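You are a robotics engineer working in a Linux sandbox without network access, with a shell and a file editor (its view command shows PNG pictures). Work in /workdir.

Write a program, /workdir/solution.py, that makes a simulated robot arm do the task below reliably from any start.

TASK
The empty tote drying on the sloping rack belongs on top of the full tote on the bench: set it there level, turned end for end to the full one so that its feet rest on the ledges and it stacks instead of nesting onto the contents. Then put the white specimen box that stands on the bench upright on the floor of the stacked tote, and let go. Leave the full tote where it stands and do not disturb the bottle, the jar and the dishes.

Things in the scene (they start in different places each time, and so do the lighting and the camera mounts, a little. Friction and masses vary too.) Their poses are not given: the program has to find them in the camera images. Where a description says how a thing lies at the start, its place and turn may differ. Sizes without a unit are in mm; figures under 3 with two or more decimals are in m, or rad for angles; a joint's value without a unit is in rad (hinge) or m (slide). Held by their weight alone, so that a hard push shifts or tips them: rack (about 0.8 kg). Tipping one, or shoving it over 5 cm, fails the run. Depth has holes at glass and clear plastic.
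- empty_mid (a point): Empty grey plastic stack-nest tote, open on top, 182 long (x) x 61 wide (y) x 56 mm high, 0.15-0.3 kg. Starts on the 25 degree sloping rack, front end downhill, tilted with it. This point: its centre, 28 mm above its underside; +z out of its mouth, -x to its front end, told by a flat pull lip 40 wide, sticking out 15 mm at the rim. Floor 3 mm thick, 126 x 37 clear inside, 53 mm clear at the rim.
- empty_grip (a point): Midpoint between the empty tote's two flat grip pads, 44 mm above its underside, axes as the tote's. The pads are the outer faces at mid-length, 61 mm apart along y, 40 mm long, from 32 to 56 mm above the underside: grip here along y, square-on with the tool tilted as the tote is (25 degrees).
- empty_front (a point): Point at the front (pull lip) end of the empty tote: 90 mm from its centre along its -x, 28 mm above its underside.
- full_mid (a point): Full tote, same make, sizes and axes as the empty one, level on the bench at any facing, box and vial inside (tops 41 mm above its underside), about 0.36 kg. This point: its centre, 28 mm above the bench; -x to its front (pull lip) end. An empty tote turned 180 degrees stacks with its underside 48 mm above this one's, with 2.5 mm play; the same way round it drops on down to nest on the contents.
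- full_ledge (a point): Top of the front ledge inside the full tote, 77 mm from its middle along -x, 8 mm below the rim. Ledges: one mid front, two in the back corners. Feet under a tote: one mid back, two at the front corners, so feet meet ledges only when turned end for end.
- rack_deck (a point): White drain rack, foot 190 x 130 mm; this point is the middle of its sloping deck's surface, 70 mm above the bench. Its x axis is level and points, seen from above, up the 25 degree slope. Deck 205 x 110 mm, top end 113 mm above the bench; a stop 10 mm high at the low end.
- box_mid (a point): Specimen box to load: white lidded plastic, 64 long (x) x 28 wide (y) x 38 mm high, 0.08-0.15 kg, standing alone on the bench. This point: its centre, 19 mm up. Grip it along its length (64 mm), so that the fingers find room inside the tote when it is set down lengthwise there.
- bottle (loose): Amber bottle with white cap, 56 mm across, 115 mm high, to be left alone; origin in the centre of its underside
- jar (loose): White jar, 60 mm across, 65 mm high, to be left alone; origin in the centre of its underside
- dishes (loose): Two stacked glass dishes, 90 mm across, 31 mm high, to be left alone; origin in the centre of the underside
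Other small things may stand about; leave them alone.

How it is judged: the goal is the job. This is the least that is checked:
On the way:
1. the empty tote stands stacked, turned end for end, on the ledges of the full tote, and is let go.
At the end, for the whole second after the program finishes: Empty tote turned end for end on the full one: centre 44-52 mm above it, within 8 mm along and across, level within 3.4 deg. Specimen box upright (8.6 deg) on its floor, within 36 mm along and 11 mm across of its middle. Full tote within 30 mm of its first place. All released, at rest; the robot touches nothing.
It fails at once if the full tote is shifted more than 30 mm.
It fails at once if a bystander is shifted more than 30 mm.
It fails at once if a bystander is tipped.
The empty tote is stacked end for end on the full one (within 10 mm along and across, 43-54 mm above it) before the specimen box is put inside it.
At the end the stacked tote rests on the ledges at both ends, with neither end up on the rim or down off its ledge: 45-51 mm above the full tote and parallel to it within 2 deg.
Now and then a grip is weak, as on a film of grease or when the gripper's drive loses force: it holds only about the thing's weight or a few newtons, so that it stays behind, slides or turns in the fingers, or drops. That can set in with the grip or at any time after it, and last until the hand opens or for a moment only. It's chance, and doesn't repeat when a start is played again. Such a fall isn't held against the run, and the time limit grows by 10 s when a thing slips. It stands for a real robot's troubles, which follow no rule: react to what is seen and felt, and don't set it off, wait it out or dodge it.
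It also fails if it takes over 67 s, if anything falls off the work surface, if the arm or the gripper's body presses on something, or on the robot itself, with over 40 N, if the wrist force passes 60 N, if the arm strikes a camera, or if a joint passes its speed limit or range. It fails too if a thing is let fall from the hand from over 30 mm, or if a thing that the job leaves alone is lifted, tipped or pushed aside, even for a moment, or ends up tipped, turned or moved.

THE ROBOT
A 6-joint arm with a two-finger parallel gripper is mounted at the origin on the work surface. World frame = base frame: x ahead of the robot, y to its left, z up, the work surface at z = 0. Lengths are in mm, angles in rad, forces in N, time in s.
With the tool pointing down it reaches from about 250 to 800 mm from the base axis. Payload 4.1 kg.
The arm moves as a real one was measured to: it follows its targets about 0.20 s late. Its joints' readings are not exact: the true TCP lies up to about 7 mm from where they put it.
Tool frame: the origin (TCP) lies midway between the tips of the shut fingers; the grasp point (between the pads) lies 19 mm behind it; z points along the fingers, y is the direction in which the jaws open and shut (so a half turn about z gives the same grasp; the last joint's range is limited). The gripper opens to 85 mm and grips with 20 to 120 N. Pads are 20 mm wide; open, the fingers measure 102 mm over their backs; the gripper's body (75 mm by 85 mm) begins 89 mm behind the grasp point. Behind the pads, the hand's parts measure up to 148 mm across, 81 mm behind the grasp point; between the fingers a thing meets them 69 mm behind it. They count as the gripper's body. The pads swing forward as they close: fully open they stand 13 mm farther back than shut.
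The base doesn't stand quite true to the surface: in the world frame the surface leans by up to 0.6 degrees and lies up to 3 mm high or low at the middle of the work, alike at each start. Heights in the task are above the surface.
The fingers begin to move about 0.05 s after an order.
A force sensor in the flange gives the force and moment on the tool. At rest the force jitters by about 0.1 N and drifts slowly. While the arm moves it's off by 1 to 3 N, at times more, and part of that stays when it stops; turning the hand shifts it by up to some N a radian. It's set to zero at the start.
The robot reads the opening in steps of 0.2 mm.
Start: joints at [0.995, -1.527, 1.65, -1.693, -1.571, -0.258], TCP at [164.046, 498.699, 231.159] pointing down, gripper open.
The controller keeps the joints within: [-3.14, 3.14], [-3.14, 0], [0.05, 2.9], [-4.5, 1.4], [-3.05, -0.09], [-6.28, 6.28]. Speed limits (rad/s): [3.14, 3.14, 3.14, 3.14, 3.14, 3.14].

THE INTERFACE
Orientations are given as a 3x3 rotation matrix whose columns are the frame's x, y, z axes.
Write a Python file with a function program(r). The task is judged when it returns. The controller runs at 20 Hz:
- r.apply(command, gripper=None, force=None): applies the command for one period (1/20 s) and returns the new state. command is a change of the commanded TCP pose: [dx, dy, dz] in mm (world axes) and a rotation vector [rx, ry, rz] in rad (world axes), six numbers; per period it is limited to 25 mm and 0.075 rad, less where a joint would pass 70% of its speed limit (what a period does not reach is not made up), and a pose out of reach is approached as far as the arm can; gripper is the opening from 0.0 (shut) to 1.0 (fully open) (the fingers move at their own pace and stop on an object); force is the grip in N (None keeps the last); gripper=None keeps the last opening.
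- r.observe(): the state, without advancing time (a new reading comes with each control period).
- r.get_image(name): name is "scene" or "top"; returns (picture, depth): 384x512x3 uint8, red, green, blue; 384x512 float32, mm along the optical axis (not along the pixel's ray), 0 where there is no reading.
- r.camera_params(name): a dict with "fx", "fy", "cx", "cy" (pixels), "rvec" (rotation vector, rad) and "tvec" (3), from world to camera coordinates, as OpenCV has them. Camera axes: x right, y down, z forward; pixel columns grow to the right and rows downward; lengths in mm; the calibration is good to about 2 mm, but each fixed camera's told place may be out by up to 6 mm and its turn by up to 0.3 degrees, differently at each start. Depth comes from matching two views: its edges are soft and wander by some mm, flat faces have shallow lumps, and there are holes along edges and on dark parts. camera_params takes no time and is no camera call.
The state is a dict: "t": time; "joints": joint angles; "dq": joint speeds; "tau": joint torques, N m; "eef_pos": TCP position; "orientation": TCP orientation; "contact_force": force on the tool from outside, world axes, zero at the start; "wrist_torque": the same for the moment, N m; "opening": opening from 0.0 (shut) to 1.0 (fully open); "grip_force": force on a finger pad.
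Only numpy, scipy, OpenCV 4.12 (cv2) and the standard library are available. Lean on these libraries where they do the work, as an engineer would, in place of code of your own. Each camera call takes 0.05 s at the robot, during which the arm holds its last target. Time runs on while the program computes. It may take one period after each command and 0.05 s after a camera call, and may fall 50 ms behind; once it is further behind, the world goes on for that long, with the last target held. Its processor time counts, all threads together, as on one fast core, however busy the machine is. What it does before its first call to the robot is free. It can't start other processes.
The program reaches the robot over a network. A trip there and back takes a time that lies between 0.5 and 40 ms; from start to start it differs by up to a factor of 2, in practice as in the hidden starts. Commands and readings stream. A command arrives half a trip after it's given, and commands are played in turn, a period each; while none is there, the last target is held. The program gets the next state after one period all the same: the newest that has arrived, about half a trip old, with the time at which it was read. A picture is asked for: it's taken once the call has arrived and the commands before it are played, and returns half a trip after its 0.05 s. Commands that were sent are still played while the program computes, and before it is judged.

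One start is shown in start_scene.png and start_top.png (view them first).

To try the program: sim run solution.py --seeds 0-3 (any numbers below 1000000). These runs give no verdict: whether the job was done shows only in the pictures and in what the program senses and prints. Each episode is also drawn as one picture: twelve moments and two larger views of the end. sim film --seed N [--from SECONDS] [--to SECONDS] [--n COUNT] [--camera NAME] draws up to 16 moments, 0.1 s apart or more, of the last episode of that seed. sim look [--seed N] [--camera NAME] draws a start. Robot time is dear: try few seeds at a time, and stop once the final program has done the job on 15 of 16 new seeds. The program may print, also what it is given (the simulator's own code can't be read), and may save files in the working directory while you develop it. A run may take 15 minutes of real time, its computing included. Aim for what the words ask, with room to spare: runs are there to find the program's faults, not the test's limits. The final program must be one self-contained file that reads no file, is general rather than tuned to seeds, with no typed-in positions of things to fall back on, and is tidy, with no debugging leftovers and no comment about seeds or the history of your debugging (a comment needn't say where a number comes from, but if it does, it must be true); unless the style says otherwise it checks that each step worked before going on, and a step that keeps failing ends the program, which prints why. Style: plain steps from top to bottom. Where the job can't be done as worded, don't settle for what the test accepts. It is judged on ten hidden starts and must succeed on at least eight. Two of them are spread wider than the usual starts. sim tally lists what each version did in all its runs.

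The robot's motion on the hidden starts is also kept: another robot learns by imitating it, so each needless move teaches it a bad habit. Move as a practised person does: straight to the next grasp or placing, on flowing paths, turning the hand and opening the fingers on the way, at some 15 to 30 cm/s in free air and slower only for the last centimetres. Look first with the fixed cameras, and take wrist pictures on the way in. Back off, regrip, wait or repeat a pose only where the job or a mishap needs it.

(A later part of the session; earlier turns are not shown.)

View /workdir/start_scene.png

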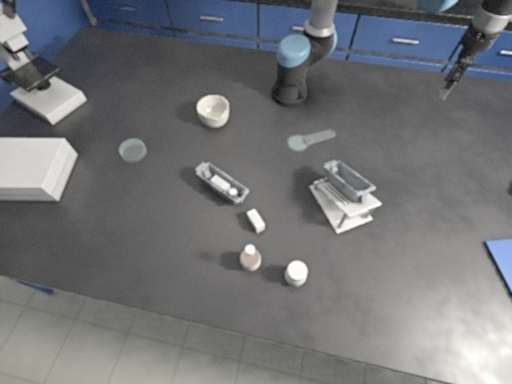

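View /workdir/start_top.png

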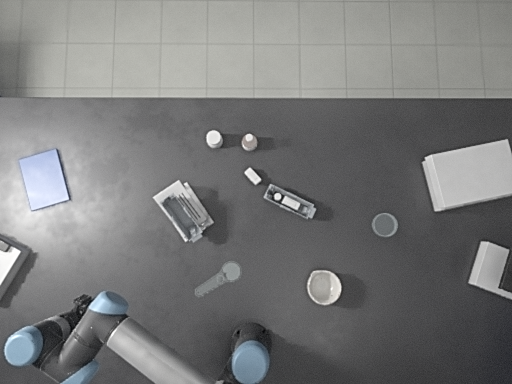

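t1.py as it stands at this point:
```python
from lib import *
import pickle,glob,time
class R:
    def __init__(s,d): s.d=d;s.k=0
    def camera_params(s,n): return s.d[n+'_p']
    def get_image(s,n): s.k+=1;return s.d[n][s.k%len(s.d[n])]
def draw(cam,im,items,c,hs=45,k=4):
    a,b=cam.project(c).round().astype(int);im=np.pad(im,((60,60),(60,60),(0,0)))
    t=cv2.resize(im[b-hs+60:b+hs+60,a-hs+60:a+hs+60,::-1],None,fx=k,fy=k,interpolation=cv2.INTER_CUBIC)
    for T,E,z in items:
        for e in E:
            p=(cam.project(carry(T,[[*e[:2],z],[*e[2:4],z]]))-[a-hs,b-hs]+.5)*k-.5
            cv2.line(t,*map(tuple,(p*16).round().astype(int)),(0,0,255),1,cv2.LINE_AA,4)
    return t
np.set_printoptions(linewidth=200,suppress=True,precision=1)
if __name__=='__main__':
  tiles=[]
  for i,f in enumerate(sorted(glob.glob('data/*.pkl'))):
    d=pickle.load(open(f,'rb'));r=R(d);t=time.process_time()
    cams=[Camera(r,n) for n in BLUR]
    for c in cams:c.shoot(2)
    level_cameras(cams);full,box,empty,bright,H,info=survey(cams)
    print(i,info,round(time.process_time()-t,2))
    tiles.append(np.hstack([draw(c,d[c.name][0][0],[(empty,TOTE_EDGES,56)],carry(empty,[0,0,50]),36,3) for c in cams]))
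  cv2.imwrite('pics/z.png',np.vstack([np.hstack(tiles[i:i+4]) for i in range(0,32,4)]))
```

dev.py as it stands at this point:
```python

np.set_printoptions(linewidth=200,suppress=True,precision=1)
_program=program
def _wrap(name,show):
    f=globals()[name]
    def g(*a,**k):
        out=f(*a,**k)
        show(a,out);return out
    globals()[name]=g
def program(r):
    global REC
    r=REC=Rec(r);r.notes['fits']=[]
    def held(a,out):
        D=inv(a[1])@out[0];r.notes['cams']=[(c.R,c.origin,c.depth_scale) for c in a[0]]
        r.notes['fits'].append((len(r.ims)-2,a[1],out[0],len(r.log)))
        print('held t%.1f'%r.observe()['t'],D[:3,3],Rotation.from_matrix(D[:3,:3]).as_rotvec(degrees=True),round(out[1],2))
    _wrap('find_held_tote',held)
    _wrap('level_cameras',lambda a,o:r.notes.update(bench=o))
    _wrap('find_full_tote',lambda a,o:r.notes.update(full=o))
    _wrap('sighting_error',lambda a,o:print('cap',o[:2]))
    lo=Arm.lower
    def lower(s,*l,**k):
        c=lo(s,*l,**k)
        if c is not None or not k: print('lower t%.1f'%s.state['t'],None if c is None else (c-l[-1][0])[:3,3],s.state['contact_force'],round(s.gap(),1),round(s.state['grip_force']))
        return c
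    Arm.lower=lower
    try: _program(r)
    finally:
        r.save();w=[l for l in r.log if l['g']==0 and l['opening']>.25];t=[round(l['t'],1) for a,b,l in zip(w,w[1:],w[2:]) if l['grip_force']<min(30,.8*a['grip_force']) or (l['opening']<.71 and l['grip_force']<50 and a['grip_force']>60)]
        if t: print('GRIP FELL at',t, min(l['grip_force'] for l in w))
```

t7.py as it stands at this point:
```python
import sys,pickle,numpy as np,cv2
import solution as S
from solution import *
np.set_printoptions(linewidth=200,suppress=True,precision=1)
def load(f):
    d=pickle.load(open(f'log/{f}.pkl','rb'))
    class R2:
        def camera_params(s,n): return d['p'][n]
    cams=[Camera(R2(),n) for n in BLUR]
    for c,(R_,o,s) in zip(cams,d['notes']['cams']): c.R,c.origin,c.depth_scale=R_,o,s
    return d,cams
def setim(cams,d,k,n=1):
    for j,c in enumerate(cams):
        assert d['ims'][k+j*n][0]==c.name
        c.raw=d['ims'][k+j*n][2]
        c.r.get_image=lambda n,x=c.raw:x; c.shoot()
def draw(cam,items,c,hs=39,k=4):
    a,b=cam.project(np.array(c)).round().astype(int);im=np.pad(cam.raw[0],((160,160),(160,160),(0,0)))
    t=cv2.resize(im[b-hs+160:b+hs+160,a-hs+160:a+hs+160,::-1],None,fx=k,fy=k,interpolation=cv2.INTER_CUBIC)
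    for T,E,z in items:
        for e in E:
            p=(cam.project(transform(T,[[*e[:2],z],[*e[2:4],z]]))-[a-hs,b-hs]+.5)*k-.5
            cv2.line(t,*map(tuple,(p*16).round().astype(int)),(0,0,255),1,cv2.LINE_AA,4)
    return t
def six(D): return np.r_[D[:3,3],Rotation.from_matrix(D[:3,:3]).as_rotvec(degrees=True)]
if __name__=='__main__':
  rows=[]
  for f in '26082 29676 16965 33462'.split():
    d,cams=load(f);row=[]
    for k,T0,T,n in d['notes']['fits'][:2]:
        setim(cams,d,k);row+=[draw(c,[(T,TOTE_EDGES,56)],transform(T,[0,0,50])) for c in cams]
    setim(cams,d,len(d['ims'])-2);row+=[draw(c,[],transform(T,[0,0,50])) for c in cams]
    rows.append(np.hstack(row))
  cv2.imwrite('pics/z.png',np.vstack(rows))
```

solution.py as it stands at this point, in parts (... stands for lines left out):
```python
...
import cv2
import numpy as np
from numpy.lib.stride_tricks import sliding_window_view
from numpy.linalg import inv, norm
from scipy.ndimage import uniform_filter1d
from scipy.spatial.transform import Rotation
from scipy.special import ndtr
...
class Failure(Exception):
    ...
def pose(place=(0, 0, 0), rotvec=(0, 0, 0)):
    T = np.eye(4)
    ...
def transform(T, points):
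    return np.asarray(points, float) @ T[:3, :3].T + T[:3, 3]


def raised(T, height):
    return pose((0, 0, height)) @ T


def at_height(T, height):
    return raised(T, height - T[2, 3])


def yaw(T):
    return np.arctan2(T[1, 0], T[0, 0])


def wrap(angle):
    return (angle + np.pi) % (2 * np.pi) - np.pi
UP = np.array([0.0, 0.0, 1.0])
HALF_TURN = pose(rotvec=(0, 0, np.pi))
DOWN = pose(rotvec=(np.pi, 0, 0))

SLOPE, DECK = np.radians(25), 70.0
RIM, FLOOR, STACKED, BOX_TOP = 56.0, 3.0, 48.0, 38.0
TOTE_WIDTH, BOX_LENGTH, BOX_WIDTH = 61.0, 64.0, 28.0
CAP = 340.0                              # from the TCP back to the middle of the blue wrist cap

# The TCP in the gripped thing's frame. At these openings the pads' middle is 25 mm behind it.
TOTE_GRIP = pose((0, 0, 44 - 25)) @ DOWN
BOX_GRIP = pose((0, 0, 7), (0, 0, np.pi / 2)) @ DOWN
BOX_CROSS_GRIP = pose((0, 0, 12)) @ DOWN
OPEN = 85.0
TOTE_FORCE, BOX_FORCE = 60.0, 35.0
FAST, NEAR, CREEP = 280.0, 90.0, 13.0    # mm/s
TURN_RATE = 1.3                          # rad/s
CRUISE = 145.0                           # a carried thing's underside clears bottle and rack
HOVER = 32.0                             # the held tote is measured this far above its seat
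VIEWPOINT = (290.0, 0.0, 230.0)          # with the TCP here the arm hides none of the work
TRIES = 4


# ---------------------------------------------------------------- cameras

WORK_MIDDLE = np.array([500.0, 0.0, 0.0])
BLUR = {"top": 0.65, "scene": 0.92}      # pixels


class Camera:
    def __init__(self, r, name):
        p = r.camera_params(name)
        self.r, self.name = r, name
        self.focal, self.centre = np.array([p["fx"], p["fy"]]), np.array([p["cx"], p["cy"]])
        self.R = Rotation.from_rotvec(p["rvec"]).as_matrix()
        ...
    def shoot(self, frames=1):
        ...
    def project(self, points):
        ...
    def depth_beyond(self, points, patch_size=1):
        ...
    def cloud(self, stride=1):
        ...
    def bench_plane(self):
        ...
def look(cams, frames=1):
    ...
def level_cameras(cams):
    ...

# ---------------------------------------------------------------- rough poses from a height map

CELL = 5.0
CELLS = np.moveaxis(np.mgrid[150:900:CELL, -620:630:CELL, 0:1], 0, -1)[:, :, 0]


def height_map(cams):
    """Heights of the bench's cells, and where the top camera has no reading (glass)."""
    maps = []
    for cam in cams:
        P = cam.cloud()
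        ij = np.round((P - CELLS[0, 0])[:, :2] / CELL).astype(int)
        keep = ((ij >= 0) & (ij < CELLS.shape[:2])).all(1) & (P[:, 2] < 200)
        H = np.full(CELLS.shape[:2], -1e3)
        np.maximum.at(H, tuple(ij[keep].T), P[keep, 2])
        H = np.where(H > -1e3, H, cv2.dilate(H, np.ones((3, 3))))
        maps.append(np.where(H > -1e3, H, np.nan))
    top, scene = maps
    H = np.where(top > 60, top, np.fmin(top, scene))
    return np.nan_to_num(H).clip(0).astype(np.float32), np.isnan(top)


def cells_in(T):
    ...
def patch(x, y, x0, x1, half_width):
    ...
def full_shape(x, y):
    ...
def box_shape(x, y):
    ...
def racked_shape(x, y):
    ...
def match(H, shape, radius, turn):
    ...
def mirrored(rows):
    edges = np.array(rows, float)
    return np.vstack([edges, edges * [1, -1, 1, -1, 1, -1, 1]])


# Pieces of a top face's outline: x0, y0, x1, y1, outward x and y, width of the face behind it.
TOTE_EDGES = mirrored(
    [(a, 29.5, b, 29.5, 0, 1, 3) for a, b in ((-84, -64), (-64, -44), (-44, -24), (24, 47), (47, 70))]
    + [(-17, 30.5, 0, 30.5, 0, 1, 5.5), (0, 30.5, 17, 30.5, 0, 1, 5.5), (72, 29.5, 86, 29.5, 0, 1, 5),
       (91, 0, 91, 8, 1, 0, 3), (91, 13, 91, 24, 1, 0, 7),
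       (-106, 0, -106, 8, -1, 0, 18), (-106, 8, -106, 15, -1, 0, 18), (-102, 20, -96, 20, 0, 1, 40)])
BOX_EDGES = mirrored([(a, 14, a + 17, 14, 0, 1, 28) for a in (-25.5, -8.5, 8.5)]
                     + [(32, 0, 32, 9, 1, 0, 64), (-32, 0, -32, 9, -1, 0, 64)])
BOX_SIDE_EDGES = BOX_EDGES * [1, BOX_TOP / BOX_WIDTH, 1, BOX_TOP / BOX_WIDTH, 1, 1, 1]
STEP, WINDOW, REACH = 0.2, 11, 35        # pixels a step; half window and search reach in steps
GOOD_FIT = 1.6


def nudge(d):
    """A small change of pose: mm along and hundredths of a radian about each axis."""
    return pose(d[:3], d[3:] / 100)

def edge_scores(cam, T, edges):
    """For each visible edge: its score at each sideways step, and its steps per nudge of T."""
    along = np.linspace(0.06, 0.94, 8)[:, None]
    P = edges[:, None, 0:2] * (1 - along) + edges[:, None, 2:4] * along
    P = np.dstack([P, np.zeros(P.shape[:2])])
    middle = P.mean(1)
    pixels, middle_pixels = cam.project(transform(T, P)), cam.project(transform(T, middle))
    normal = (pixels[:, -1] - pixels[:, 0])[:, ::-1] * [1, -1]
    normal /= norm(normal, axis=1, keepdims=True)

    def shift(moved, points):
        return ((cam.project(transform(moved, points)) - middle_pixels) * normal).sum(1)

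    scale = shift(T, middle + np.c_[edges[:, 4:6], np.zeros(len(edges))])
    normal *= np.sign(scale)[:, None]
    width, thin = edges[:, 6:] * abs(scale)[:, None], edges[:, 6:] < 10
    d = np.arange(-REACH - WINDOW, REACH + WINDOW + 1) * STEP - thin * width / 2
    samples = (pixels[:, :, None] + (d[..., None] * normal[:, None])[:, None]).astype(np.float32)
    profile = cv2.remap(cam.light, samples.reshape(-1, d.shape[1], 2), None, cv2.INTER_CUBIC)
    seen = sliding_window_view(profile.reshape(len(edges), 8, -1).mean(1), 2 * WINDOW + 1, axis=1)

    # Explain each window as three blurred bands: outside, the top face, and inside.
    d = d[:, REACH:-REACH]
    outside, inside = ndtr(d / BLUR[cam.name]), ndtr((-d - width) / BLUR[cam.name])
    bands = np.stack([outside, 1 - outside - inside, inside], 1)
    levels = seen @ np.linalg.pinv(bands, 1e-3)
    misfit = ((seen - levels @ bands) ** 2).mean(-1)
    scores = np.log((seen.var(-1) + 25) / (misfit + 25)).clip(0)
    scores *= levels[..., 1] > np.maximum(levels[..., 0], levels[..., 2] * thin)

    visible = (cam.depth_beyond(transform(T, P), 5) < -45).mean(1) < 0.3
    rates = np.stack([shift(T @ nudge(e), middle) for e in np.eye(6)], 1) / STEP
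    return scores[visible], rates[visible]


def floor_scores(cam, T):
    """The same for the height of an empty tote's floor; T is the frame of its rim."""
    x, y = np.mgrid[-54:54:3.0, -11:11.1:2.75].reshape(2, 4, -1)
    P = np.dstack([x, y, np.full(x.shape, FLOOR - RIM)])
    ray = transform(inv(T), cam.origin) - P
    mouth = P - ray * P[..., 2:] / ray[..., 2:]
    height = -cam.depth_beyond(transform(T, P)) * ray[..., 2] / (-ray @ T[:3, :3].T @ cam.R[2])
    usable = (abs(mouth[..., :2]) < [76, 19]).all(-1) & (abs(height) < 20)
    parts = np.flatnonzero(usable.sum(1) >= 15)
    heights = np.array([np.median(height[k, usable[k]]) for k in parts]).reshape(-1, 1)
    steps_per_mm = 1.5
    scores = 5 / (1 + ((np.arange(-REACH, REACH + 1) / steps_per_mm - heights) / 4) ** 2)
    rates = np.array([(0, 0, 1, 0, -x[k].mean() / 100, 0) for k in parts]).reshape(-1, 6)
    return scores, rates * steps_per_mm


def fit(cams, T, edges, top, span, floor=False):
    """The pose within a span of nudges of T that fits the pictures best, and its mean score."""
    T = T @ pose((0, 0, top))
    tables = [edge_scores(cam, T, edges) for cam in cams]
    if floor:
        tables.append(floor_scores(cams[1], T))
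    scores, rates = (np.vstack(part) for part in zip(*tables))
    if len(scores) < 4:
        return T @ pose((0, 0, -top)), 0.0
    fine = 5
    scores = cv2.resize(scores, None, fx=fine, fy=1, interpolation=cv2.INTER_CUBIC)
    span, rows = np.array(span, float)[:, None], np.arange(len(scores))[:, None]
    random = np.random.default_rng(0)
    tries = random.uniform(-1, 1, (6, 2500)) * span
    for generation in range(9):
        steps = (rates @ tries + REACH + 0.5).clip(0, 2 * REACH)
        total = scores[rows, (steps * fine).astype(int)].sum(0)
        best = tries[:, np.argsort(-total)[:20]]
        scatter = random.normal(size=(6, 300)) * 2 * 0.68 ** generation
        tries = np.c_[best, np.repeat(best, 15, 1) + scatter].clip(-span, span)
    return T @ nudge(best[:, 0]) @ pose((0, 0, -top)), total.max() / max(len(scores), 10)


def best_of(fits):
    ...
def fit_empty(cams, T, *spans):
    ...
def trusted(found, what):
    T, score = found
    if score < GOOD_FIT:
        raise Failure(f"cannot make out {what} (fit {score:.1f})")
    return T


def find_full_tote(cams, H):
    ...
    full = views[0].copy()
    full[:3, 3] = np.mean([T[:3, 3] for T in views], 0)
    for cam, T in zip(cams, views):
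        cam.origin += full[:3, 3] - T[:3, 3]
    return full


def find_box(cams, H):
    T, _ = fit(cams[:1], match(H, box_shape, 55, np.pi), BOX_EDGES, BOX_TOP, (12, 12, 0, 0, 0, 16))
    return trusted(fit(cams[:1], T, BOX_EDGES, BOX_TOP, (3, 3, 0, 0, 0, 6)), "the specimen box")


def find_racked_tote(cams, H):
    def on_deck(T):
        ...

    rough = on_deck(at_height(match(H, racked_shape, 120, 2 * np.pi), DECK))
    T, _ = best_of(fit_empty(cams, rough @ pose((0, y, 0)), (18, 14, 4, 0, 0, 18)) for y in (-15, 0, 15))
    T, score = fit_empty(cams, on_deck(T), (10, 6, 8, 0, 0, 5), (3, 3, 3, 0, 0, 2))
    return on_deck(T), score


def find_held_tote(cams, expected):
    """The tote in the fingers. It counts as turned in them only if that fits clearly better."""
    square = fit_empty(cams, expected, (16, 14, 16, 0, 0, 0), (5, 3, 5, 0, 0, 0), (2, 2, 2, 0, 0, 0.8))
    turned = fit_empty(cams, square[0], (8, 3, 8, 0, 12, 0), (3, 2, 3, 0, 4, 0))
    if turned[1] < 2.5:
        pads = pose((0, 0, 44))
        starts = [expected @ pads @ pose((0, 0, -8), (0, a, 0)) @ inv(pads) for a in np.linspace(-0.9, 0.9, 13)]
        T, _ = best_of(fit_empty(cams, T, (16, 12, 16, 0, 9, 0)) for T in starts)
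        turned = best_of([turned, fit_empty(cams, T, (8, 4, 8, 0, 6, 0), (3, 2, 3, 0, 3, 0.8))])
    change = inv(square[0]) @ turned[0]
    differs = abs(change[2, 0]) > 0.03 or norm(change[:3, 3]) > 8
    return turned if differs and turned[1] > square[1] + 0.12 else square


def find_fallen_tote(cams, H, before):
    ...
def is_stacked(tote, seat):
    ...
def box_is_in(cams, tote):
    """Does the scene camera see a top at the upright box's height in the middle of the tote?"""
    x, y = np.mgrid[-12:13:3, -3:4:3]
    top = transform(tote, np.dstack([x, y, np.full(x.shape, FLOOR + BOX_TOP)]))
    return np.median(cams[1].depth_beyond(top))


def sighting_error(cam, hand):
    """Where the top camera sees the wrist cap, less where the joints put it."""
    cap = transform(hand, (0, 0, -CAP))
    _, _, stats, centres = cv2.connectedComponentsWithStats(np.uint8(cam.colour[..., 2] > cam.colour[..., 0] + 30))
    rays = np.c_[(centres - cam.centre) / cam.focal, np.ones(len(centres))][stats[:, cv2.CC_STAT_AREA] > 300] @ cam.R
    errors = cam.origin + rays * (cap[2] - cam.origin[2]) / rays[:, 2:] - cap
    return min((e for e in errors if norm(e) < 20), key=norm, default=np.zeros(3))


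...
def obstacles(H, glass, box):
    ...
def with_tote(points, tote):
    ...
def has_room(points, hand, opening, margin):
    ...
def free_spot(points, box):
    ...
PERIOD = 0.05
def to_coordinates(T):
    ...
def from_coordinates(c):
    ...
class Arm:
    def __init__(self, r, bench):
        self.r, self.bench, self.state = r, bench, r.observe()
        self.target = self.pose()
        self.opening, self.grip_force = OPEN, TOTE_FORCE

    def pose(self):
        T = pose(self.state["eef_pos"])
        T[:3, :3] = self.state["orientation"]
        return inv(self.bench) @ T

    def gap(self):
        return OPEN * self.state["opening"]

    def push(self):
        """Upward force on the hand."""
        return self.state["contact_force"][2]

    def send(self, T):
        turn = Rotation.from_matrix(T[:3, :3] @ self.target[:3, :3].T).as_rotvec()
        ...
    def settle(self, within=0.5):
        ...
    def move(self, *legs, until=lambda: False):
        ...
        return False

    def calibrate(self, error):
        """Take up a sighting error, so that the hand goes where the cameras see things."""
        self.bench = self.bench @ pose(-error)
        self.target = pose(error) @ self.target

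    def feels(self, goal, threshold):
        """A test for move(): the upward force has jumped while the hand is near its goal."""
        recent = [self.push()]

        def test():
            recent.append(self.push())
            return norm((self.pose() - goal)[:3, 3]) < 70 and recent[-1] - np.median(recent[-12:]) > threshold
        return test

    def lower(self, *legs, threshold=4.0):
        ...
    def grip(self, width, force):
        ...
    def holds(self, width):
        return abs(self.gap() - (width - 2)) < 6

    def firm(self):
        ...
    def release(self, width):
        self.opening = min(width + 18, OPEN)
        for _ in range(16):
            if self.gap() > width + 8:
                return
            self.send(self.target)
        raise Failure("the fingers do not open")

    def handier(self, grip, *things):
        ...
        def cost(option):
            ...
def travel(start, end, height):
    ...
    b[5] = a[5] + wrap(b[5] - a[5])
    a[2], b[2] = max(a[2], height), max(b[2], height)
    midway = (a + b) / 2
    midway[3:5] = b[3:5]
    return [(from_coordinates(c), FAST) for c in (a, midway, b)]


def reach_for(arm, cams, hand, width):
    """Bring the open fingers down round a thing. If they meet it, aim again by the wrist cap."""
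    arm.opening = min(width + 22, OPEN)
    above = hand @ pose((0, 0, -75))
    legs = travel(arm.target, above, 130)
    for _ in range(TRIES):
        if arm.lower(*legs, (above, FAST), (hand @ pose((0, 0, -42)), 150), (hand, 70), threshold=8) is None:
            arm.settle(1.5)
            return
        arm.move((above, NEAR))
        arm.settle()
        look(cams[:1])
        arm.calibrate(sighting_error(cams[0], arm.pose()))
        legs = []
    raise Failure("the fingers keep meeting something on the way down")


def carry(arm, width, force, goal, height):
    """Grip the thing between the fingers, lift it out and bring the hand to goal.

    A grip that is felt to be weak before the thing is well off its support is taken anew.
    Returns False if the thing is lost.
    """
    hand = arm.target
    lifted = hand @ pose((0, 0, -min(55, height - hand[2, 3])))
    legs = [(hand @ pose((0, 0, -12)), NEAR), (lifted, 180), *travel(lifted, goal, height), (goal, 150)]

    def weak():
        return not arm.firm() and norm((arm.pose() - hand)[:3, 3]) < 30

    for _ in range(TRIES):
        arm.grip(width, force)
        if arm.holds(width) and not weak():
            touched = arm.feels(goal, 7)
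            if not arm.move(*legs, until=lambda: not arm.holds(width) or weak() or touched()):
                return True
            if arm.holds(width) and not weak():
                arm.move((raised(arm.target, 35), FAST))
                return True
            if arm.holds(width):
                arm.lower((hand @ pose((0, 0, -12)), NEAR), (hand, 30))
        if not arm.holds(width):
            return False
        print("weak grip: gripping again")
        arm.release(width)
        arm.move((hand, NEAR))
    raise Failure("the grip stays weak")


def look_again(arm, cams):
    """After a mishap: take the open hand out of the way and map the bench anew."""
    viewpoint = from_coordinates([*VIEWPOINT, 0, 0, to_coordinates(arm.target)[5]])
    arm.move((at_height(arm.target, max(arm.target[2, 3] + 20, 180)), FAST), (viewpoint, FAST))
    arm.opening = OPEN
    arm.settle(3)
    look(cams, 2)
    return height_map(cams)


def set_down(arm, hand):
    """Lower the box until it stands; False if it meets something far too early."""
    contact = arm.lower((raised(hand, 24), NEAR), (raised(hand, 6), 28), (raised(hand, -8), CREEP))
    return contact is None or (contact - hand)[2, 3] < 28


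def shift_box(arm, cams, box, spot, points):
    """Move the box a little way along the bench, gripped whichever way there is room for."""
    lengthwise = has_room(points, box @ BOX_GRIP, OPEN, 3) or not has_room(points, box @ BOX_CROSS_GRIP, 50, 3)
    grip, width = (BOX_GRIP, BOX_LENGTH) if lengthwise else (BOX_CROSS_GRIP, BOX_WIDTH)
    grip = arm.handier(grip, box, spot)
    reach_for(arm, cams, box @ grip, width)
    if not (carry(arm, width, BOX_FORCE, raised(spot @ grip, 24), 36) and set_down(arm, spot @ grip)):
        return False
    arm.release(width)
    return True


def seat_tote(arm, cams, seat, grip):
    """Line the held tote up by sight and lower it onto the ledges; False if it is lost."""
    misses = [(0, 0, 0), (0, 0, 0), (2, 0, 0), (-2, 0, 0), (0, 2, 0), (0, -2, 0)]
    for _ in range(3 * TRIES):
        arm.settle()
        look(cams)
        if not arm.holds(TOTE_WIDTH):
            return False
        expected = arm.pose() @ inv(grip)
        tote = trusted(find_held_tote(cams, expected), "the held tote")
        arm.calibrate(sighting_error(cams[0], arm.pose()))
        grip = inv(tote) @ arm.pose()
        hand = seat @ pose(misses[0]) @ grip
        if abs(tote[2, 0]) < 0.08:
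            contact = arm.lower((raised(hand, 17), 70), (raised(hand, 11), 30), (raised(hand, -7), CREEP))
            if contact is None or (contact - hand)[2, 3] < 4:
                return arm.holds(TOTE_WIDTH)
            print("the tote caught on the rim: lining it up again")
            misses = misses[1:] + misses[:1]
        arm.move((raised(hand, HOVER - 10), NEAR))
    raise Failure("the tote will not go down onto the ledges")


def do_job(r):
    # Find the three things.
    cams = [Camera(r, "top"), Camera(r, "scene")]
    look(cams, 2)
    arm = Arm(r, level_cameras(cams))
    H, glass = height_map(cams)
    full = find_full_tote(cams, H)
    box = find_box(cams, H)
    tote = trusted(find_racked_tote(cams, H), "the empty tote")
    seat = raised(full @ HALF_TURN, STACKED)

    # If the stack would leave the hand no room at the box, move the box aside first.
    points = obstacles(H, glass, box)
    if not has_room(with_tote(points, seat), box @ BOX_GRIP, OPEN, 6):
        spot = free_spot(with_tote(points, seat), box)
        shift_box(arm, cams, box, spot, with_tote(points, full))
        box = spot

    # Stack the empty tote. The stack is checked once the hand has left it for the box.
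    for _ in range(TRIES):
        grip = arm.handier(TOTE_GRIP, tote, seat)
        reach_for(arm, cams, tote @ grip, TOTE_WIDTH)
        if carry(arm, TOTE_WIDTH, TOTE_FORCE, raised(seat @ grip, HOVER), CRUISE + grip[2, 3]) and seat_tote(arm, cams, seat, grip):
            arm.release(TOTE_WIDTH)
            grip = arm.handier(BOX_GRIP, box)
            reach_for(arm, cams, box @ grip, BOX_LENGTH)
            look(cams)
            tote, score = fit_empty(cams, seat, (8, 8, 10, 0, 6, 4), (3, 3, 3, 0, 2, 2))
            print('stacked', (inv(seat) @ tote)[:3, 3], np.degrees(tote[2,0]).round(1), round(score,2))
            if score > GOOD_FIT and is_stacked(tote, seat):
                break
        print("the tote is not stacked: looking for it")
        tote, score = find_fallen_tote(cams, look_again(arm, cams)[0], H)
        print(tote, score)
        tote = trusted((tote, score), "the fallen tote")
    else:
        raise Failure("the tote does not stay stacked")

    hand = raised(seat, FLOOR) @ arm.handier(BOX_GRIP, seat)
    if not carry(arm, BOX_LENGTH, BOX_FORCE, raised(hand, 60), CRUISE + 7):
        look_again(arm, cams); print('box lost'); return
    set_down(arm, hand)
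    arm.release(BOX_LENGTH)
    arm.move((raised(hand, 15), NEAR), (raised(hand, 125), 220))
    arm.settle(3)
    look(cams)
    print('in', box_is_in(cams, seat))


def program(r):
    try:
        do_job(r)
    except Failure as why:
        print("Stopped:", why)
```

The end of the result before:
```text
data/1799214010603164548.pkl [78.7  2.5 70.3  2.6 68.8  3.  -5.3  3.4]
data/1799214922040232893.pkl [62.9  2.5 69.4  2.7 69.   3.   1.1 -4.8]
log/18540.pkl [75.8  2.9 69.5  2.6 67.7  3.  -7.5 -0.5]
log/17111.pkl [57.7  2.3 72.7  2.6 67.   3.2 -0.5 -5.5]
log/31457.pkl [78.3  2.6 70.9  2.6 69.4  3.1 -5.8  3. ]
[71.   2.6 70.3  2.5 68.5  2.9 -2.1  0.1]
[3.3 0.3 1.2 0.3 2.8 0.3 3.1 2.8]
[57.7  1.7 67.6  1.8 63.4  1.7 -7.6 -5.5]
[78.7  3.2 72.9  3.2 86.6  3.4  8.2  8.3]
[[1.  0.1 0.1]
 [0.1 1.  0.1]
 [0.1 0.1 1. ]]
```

```bash
cd /workdir; cat > t16.py <<'E'
from t7 import *
for f in ('23708','12302','17111'):
    d,cams=load(f);L=d['log'];seat=raised(d['notes']['full']@HALF_TURN,48)
    for k,T0,T,n in d['notes']['fits']:
        F=np.array([l['contact_force'] for l in L[n:n+45]]);M=np.array([l['wrist_torque'] for l in L[n:n+45]])*1000
        i=next(i for i in range(8,45) if F[i,2]-np.median(F[max(0,i-12):i,2])>4)
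        for a,b in((i,i+1),(i,i+3)):
          dF=(F[a:b].mean(0)-np.median(F[i-10:i-3],0))@seat[:3,:3];dM=(M[a:b].mean(0)-np.median(M[i-10:i-3],0))@seat[:3,:3]
          print(f,round(L[n+i]['t'],1),dF,*[np.array([(-h*dF[0]-dM[1])/dF[2],(dM[0]-h*dF[1])/dF[2]]) for h in(180,200,220)])
E
python3 t16.py
```

```text
23708 8.8 [-0.8  0.9  4.7] [-57.8 -12.4] [-54.2 -16.4] [-50.6 -20.4]
23708 8.8 [-0.3  0.9  1.2] [-37.9 -30.5] [-32.7 -44.8] [-27.4 -59.2]
23708 11.3 [-3.1 -1.7  9.3] [ -5.8 -14.4] [  0.7 -10.6] [ 7.3 -6.9]
23708 11.3 [-3.6 -2.2 13.8] [-13.2 -15.6] [ -7.9 -12.3] [-2.7 -9.1]
12302 10.6 [-1.8  0.2  8.4] [-17.3 -21.6] [-13.  -22.1] [ -8.7 -22.7]
12302 10.6 [-2.4 -0.2 12.7] [-27.6 -19.5] [-23.8 -19.2] [-19.9 -19. ]
12302 12.4 [0.5 1.3 5.6] [-63.2 -41.4] [-65.2 -46.1] [-67.1 -50.9]
12302 12.4 [0.1 0.9 7. ] [-66.8 -33.9] [-67.2 -36.3] [-67.6 -38.8]
12302 14.7 [-2.4  0.7 10.2] [-46.9  18.8] [-42.2  17.5] [-37.5  16.2]
12302 14.7 [-2.1  0.3 12.8] [-43.3  19.5] [-40.  19.] [-36.7  18.5]
17111 9.5 [-1.3 -0.5  4.7] [ 60.8 -18.6] [ 66.1 -16.6] [ 71.5 -14.5]
17111 9.5 [-1.9 -0.9  6.2] [63.1 -6. ] [69.1 -3.2] [75.1 -0.3]
17111 22.0 [ 1.9 -2.8 13.5] [-4.8 -6.4] [-7.7 -2.2] [-10.6   2.1]
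17111 22.0 [ 2.1 -3.8 17.8] [  3.5 -12.7] [ 1.2 -8.5] [-1.1 -4.3]
```

```bash
cd /workdir; cat > t17.py <<'E'
from t7 import *
import glob
from t1 import R
side=[];top=[]
for f in sorted(glob.glob('data/*.pkl')):
    r=R(pickle.load(open(f,'rb')));cams=[Camera(r,n) for n in BLUR];look(cams,2);level_cameras(cams);H=height_map(cams)[0];find_full_tote(cams,H);B=find_box(cams,H)
    c=cams[1];B2=fit([c],B,BOX_EDGES,38,(4,4,0,0,0,0))[0];o=transform(inv(B),c.origin)
    y,x=np.mgrid[-25:25:.25,-45:45:.25];top.append(cv2.remap(cams[0].colour,cams[0].project(transform(B,np.dstack([x,y,x*0+38]))).astype(np.float32),None,cv2.INTER_CUBIC))
    if abs(o[1])>1.5*abs(o[0]): side.append(cv2.remap(c.colour,c.project(transform(B2,np.dstack([x,x*0+14*np.sign(o[1]),19-y*1.3]))).astype(np.float32),None,cv2.INTER_CUBIC))
im=np.vstack([np.hstack([np.mean(l,0),l[0],l[1],l[2],l[5]]) for l in(top,side)])[...,::-1]
cv2.imwrite('pics/z.png',np.clip((im-100)*1.6,0,255).astype(np.uint8))
E
OPENBLAS_NUM_THREADS=1 python3 t17.py
```

View /workdir/pics/z.png

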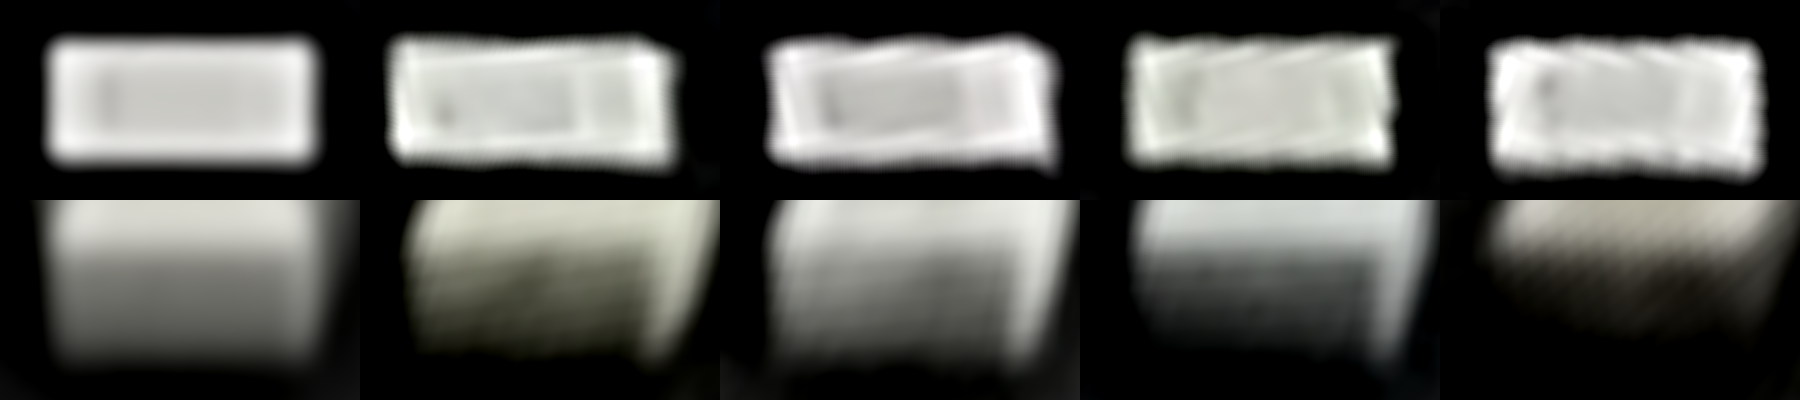

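```bash
cd /workdir; python3 - <<'E'
s=open('solution.py').read()
def rep(a,b):
    global s
    assert s.count(a)==1,a
    s=s.replace(a,b)
def between(a,b,new):
    global s
    i=s.index(a);j=s.index(b,i) if b else len(s);s=s[:i]+new+s[j:]
rep('''BLUR = {"top": 0.65, "scene": 0.92}      # pixels
''','''BLUR = {"top": 0.65, "scene": 0.92}      # pixels
WEIGHT = {"top": 1.0, "scene": 0.67}     # of an edge seen by each camera
''')
rep("scores = np.log((seen.var(-1) + 25) / (misfit + 25)).clip(0)","scores = WEIGHT[cam.name] * np.log((seen.var(-1) + 10) / (misfit + 10)).clip(0)")
rep("scores = 5 / (1 + ((np.arange(-REACH, REACH + 1) / steps_per_mm - heights) / 4) ** 2)","scores = 6.7 / (1 + ((np.arange(-REACH, REACH + 1) / steps_per_mm - heights) / 5) ** 2)")
rep("floor_scores(cams[1], T)","floor_scores(cams[-1], T)")
rep("BOX_SIDE_EDGES = BOX_EDGES * [1, BOX_TOP / BOX_WIDTH, 1, BOX_TOP / BOX_WIDTH, 1, 1, 1]\n","")
rep("GOOD_FIT = 1.6","FAIR_FIT, GOOD_FIT = 1.2, 2.4")
rep("    if score < GOOD_FIT:\n        raise","    if score < FAIR_FIT:\n        raise")
rep("CAP = 340.0 ","FLANGE = 180.0                           # from the TCP back to the force sensor\nCAP = 340.0 ")
between("def find_box(","def find_held_tote",'''def fit_box(cams, T):
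    for span in (12, 12, 0, 0, 0, 16), (3, 3, 0, 0, 0, 6):
        T, score = fit(cams[:1], T, BOX_EDGES, BOX_TOP, span)
    return T, score


def box_stands(cams, box):
    """Does the scene camera see a top at the upright box's height in this place?"""
    x, y = np.mgrid[-12:13:3, -3:4:3]
    top = transform(box, np.dstack([x, y, np.full(x.shape, BOX_TOP)]))
    return -9 < np.median(cams[1].depth_beyond(top)) < 6


def find_box(cams, H):
    return trusted(fit_box(cams, match(H, box_shape, 55, np.pi)), "the specimen box")


def find_fallen_box(cams, H, points):
    """The box on the bench, away from the known obstacle points."""
    known = np.zeros(H.shape, np.uint8)
    known[tuple(cell_of(points).clip(0, np.array(H.shape) - 1).T)] = 1
    box = find_box(cams, H * (1 - cv2.dilate(known, np.ones((5, 5)))))
    if not box_stands(cams, box):
        raise Failure("the specimen box has toppled, and the cameras cannot tell its lid from its base")
    return box


def find_racked_tote(cams, H):
    def on_deck(T):
        return pose(T[:3, 3], (0, 0, yaw(T))) @ pose(rotvec=(0, -SLOPE, 0))

    rough = on_deck(raised(match(H, racked_shape, 120, 2 * np.pi), DECK))
    T, _ = best_of(fit_empty(cams, rough @ pose((0, y, 0)), (18, 14, 4, 0, 0, 18)) for y in (-15, 0, 15))
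    T, score = fit_empty(cams[:1], on_deck(T), (12, 7, 10, 0, 0, 5), (4, 4, 5, 0, 0, 2))
    return on_deck(T), score


''')
rep('''        ij = np.round((P - CELLS[0, 0])[:, :2] / CELL).astype(int)
''','''        ij = cell_of(P)
''')
rep('''def height_map(cams):''','''def cell_of(points):
    return np.round((points - CELLS[0, 0])[:, :2] / CELL).astype(int)


def height_map(cams):''')
between("def find_held_tote","def sighting_error",'''def find_held_tote(cams, expected, doubtful):
    """The tote in the fingers. It counts as turned in them only if that fits clearly better."""
    square = fit_empty(cams, expected, (18, 14, 16, 0, 0, 0), (6, 3, 6, 0, 0, 0), (2, 2, 2, 0, 0, 0.8))
    turned = fit_empty(cams, square[0], (8, 3, 8, 0, 12, 0), (3, 2, 3, 0, 4, 0))
    if doubtful or turned[1] < GOOD_FIT:
        pads = pose((0, 0, 44))
        starts = [expected @ pads @ pose((0, 0, -8), (0, a, 0)) @ inv(pads) for a in np.linspace(-0.9, 0.9, 13)]
        T, _ = best_of(fit_empty(cams, T, (18, 12, 16, 0, 9, 0)) for T in starts)
        turned = best_of([turned, fit_empty(cams, T, (8, 4, 8, 0, 6, 0), (3, 2, 3, 0, 3, 0.8))])
    change = inv(square[0]) @ turned[0]
    differs = abs(change[2, 0]) > 0.038 or norm(change[:3, 3]) > 8
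    return trusted(turned if differs and turned[1] > square[1] + 0.14 else square, "the held tote")


def find_fallen_tote(cams, H, before):
    """The empty tote, on the rack or mouth upward where the height map has newly risen."""
    found = [fit_empty(cams, find_racked_tote(cams, H)[0], (6, 6, 6, 4, 4, 3))]
    risen = cv2.morphologyEx(np.uint8(H > before + 14), cv2.MORPH_CLOSE, np.ones((3, 3)))
    _, labels, stats, _ = cv2.connectedComponentsWithStats(risen)
    areas = stats[1:, cv2.CC_STAT_AREA]
    if areas.max(initial=0) > 100:
        blob = labels == 1 + areas.argmax()
        centre, size, angle = cv2.minAreaRect(CELLS[blob][:, :2].astype(np.float32))
        for turn in 0, 180:
            flat = pose((*centre, 0), (0, 0, np.radians(angle + 90 * (size[1] > size[0]) + turn)))
            x = cells_in(flat)[0][blob]
            front, back = (np.percentile(H[blob][end], 90) + 8 for end in (x < x.min() + 30, x > x.max() - 30))
            rim = flat @ pose((7, 0, (front + back) / 2), (0, np.arctan2(front - back, np.ptp(x) - 20), 0))
            starts = [rim @ pose((0, y, 0), (roll, 0, 0)) @ pose((0, 0, -RIM))
                      for roll in (-0.4, 0, 0.4) for y in (-10, 10)]
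            T, _ = best_of(fit_empty(cams, T, (16, 12, 14, 20, 10, 12), (6, 6, 6, 10, 5, 5)) for T in starts)
            found.append(fit_empty(cams, T, (3, 3, 3, 6, 3, 3)))
            found.append(fit_empty(cams, flat @ pose((7, 0, 0)), (16, 14, 0, 0, 0, 14), (3, 3, 2, 0, 0, 3)))
    return trusted(best_of(found), "the fallen tote with its mouth upward")


def is_stacked(cams, seat):
    """Are both ends of the empty tote's rim seen where they belong?"""
    tote, score = fit_empty(cams, seat, (8, 8, 10, 0, 6, 4), (3, 3, 3, 0, 2, 2))
    ends = np.array([(-88, 0, RIM), (88, 0, RIM)])
    return score > FAIR_FIT and (abs(transform(inv(seat) @ tote, ends) - ends) < (6.5, 6.5, 5)).all()


''')
between("    def push(self)","    def send(",'''    def wrench(self):
        return np.r_[self.state["contact_force"], 1000 * self.state["wrist_torque"]]

''')
between("    def feels(","    def grip(",'''    def lower(self, *legs, abort=lambda: False):
        """Move, and stop on a jump of the upward force near the goal.

        Returns the hand's pose at the touch, or None. The jump of force and moment is kept.
        """
        recent = [self.wrench()]

        def touched():
            lag, way_left = (norm((self.pose() - T)[:3, 3]) for T in (self.target, legs[-1][0]))
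            self.jump = self.wrench() - np.median(recent[-12:], 0)
            recent.append(self.wrench())
            return way_left < 70 and self.jump[2] > 3.7 + 0.15 * lag

        if not self.move(*legs, until=lambda: touched() or abort()) or abort():
            return None
        contact = self.pose()
        for height in 1.2, 0.8, 0.5:
            way_back = (contact - self.target)[:3, 3] + height * UP
            self.send(pose(way_back * min(1, 20 / norm(way_back))) @ self.target)
        return contact

    def touch_point(self, frame, below_tcp):
        """Where the last touch was, from the hand's axis, along the x and y axes of a frame."""
        force, moment = self.jump.reshape(2, 3) @ frame[:3, :3]
        return (np.array([-moment[1], moment[0]]) - (FLANGE + below_tcp) * force[:2]) / force[2]

''')
rep("self.opening, self.grip_force = OPEN, TOTE_FORCE","self.opening, self.grip_force, self.jump = OPEN, TOTE_FORCE, np.zeros(6)\n        self.slipped = False")
rep("return abs(self.gap() - (width - 2)) < 6","return width - 12 < self.gap() < width + 4")
rep("self.opening = min(width + 18, OPEN)","self.opening = width + 17")
between("def reach_for",None,'''def reach_for(arm, cams, hand, width):
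    """Bring the open fingers down round a thing. If they meet it, aim again by the wrist cap."""
    arm.opening = min(width + 24, OPEN)
    above = hand @ pose((0, 0, -75))
    legs = travel(arm.target, above, 130)
    for _ in range(TRIES):
        if arm.lower(*legs, (above, FAST), (hand @ pose((0, 0, -42)), 150), (hand, 70)) is None:
            arm.settle(1.5)
            return
        arm.move((above, NEAR))
        arm.settle()
        look(cams[:1])
        arm.calibrate(sighting_error(cams[0], arm.pose()))
        legs = []
    raise Failure("the fingers keep meeting something on the way down")


def carry(arm, width, force, height, *descent):
    """Grip the thing between the fingers, lift it straight out, cross at a height and descend.

    A grip that is felt to be weak before the thing is well off its support is taken anew.
    Returns False if the thing is lost.
    """
    hand = arm.target

    def backed(distance):
        return hand @ pose((0, 0, -distance))

    def mishap():
        arm.slipped |= not arm.firm()
        return not arm.holds(width) or not arm.firm() and norm((arm.pose() - hand)[:3, 3]) < 30

    lifted = backed(np.clip(height - hand[2, 3], 12, 55))
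    for _ in range(TRIES):
        arm.slipped = False
        arm.grip(width, force)
        if not mishap():
            arm.lower((backed(12), NEAR), (lifted, 180), *travel(lifted, descent[0][0], height), *descent, abort=mishap)
            if not mishap():
                return True
            if arm.holds(width):
                arm.lower((backed(min(20, norm((arm.target - hand)[:3, 3]))), NEAR), (hand, 22))
        if not arm.holds(width):
            return False
        print("weak grip: gripping again")
        arm.release(width)
        arm.move((hand, NEAR))
    raise Failure("the grip stays weak")


def look_again(arm, cams):
    """After a mishap: take the open hand out of the way and map the bench anew."""
    viewpoint = from_coordinates([*VIEWPOINT, 0, 0, to_coordinates(arm.target)[5]])
    arm.opening = OPEN
    arm.move((raised(arm.target, max(10, 180 - arm.target[2, 3])), FAST), (viewpoint, FAST))
    arm.settle(3)
    look(cams, 2)
    return height_map(cams)[0]


def put_box(arm, cams, hand, width, height):
    """Carry the box until it stands with the hand at this pose, and let go; False if it is lost."""
    above = min(60, height - hand[2, 3])
    descent = [(raised(hand, above), 150), (raised(hand, 22), NEAR), (raised(hand, 6), 28), (raised(hand, -8), CREEP)]
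    if not carry(arm, width, BOX_FORCE, height, *descent):
        return False
    for _ in range(TRIES):
        if (arm.pose() - hand)[2, 3] < 25:
            arm.release(width)
            return True
        print("the box met something early: aiming again")
        arm.move((raised(hand, above + 10), NEAR))
        arm.settle()
        look(cams[:1])
        arm.calibrate(sighting_error(cams[0], arm.pose()))
        arm.lower(*descent[1:])
    raise Failure("the box cannot be lowered to its place")


def make_room(arm, cams, box, points, later):
    """Move the box aside if the hand would have no room at it among the later obstacles."""
    for _ in range(TRIES):
        if has_room(later, box @ BOX_GRIP, OPEN, 6):
            return box
        spot = free_spot(later, box)
        if has_room(points, box @ BOX_GRIP, OPEN, 3) or not has_room(points, box @ BOX_CROSS_GRIP, 52, 0):
            grip, width = arm.handier(BOX_GRIP, box), BOX_LENGTH
        else:
            grip, width = arm.handier(BOX_CROSS_GRIP, box), BOX_WIDTH
        reach_for(arm, cams, box @ grip, width)
        moved = put_box(arm, cams, spot @ grip, width, grip[2, 3] + 26)
        box = spot if moved else find_fallen_box(cams, look_again(arm, cams), points)
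    raise Failure("the specimen box cannot be moved clear")


def seat_tote(arm, cams, seat, grip):
    """Line the held tote up by sight, lower it onto the ledges and let go; False if it is lost."""
    aim = np.zeros(2)
    for attempt in range(2 * TRIES):
        arm.settle()
        look(cams)
        if not arm.holds(TOTE_WIDTH):
            return False
        tote = find_held_tote(cams, arm.pose() @ inv(grip), doubtful=arm.slipped or attempt > 0)
        arm.calibrate(sighting_error(cams[0], arm.pose()))
        grip = inv(tote) @ arm.pose()
        hand = seat @ pose((*aim, 0)) @ grip
        if abs(tote[2, 0]) < 0.08:      # a tote that hangs askew is levelled and measured again first
            contact = arm.lower((raised(hand, 17), 70), (raised(hand, 11), 30), (raised(hand, -7), CREEP))
            if not arm.holds(TOTE_WIDTH):
                return False
            if contact is None or (contact - hand)[2, 3] < 4.5:
                arm.release(TOTE_WIDTH)
                return True
            print("a foot caught on the rim: moving away from it")
            aim = (aim - (arm.touch_point(seat, grip[2, 3]) / (60, 12)).clip(-1.5, 1.5)).clip(-4, 4)
        arm.move((raised(hand, 22), NEAR))
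    raise Failure("the tote will not go down onto the ledges")


def box_is_loaded(cams, floor):
    """Does the box stand near the middle of the stacked tote's floor?"""
    box, score = best_of(fit_box(cams, floor @ pose((x, 0, 0))) for x in (-20, 0, 20))
    return score > GOOD_FIT and box_stands(cams, box) and abs((inv(floor) @ box)[0, 3]) < 33


def do_job(r):
    # 1. Find the three things.
    cams = [Camera(r, "top"), Camera(r, "scene")]
    look(cams, 2)
    arm = Arm(r, level_cameras(cams))
    H, glass = height_map(cams)
    full = find_full_tote(cams, H)
    tote = trusted(find_racked_tote(cams, H), "the empty tote")
    box = find_box(cams, H)
    seat = raised(full @ HALF_TURN, STACKED)

    # 2. If the stack would be in the hand's way at the box, move the box aside first.
    points = with_tote(obstacles(H, glass, box), full)
    box = make_room(arm, cams, box, points, with_tote(points, seat))

    # 3. Stack the empty tote. The stack is checked once the hand has left it for the box.
    for _ in range(TRIES):
        grip = arm.handier(TOTE_GRIP, tote, seat)
        reach_for(arm, cams, tote @ grip, TOTE_WIDTH)
        look(cams[:1])
        box = best_of([(box, GOOD_FIT), fit_box(cams, box)])[0]
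        hover = raised(seat @ grip, HOVER)
        if carry(arm, TOTE_WIDTH, TOTE_FORCE, CRUISE + grip[2, 3], (hover, 150)) and seat_tote(arm, cams, seat, grip):
            reach_for(arm, cams, box @ arm.handier(BOX_GRIP, box), BOX_LENGTH)
            look(cams)
            if is_stacked(cams, seat):
                break
        print("the tote is not stacked: looking for it")
        tote = find_fallen_tote(cams, look_again(arm, cams), H)
        if norm((tote - full)[:2, 3]) > 60:      # the full tote is in sight, and may have been knocked
            full = best_of([(full, GOOD_FIT), fit(cams[:1], full, TOTE_EDGES, RIM, (14, 14, 0, 0, 0, 10))])[0]
            seat = raised(full @ HALF_TURN, STACKED)
    else:
        raise Failure("the tote does not stay stacked")

    # 4. Stand the box on the stacked tote's floor and withdraw.
    floor, points = raised(seat, FLOOR), with_tote(points, seat)
    for _ in range(TRIES):
        hand = floor @ arm.handier(BOX_GRIP, floor)
        if put_box(arm, cams, hand, BOX_LENGTH, CRUISE + BOX_GRIP[2, 3]):
            arm.move((raised(arm.target, 15), NEAR), (raised(hand, 125), 220))
            arm.settle(3)
            look(cams[1:])
            if box_stands(cams, floor):
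                return
        print("the box is not seen in its place: looking for it")
        H = look_again(arm, cams)
        if box_is_loaded(cams, floor):
            return
        box = make_room(arm, cams, find_fallen_box(cams, H, points), points, points)
        reach_for(arm, cams, box @ arm.handier(BOX_GRIP, box), BOX_LENGTH)
    raise Failure("the box keeps slipping from the fingers")


def program(r):
    try:
        do_job(r)
        print("Done: the tote is stacked and the box stands in it.")
    except Failure as why:
        print("Stopped:", why)
''')
rep('''def at_height(T, height):
    return raised(T, height - T[2, 3])


''','')
open('solution.py','w').write(s)
d=open('dev.py').read()
d=d.replace("D=inv(a[1])@out[0]","D=inv(a[1])@out").replace("a[1],out[0],len","a[1],out,len").replace(",round(out[1],2))",")")
d=d.replace("    _wrap('sighting_error',lambda a,o:print('cap',o[:2]))\n","""    _wrap('trusted',lambda a,o:r.notes.setdefault('sc',[]).append(round(float(a[0][1]),1)))
    def stk(a,o):
        T,s=fit_empty(a[0],a[1],(8, 8, 10, 0, 6, 4), (3, 3, 3, 0, 2, 2));print('stacked',o,(inv(a[1])@T)[:3,3],np.degrees(T[2,0]).round(1),round(s,1))
    _wrap('is_stacked',stk)
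    _wrap('find_fallen_tote',lambda a,o:print('fallen',six(o)))
    _wrap('find_fallen_box',lambda a,o:print('fallen box',six(o)))
    _wrap('look_again',lambda a,o:r.notes.update(cams=[(c.R,c.origin,c.depth_scale) for c in a[1]],again=r.notes.get('again',[])+[len(r.ims)-4]))
""").replace("if c is not None or not k:","if c is not None:").replace("r.save();","print('scores',r.notes.get('sc'));r.save();")
d+="\ndef six(D): return np.r_[D[:3,3],Rotation.from_matrix(D[:3,:3]).as_rotvec(degrees=True)]\n"
open('dev.py','w').write(d)
E
cat > t18.py <<'E'
from t7 import *
import glob,time
from t1 import R
from multiprocessing import Pool
def one(f):
    r=R(pickle.load(open(f,'rb')));cams=[Camera(r,n) for n in BLUR];look(cams,2);level_cameras(cams);H,g=height_map(cams)
    sc=[];tr=S.trusted;S.trusted=lambda x,w:(sc.append(x[1]),x[0])[1]
    full=find_full_tote(cams,H);T,s=find_racked_tote(cams,H);box=find_box(cams,H)
    pts=with_tote(obstacles(H,g,box),full);later=with_tote(pts,raised(full@HALF_TURN,48))
    ok=has_room(later,box@BOX_GRIP,85,6);t=time.time()
    if not ok: print(f,'tight',(free_spot(later,box)-box)[:2,3],has_room(pts,box@BOX_GRIP,85,3),has_room(pts,box@BOX_CROSS_GRIP,52,0),round(time.time()-t,2))
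    junk=[fit_empty(cams,X,(18,14,16,0,9,5),(3,3,3,0,3,2))[1] for X in(raised(box,20),full@pose((0,40,30),(0,0,.6)),T@pose((0,35,-40)))]
    return [*sc,s,T[2,3],box_stands(cams,box),*junk,fit_box(cams,box@pose((0,60,0)))[1]]
with Pool(4) as p: E=np.array(p.map(one,sorted(glob.glob('data/*.pkl'))))
print(E.mean(0),E.std(0),E.min(0),E.max(0),sep='\n')
E
OPENBLAS_NUM_THREADS=1 python3 t18.py
```

```text
data/1799214935103258729.pkl tight [ 0. 30.] True True 0.0
data/1799214962529637777.pkl tight [ 0. 20.] True True 0.0
data/1799214146591366426.pkl tight [-10.  20.] False True 0.0
data/1799214151792766907.pkl tight [50.  0.] True True 0.0
data/1799214976083447544.pkl tight [-10. -30.] True True 0.0
data/1799214915138356229.pkl tight [-30.  10.] True True 0.0
data/1799214990201232551.pkl tight [30. 10.] False True 0.0
[ 4.1  2.4  4.7  3.3 70.9  1.   0.6  0.9  1.9  0.3]
[0.3 0.3 0.4 0.4 1.5 0.1 0.2 0.2 0.6 0.2]
[ 2.7  1.6  3.4  2.6 66.8  0.   0.2  0.5  0.7  0. ]
[ 4.6  3.   5.5  4.2 74.6  1.   1.3  1.2  3.3  1.2]
```

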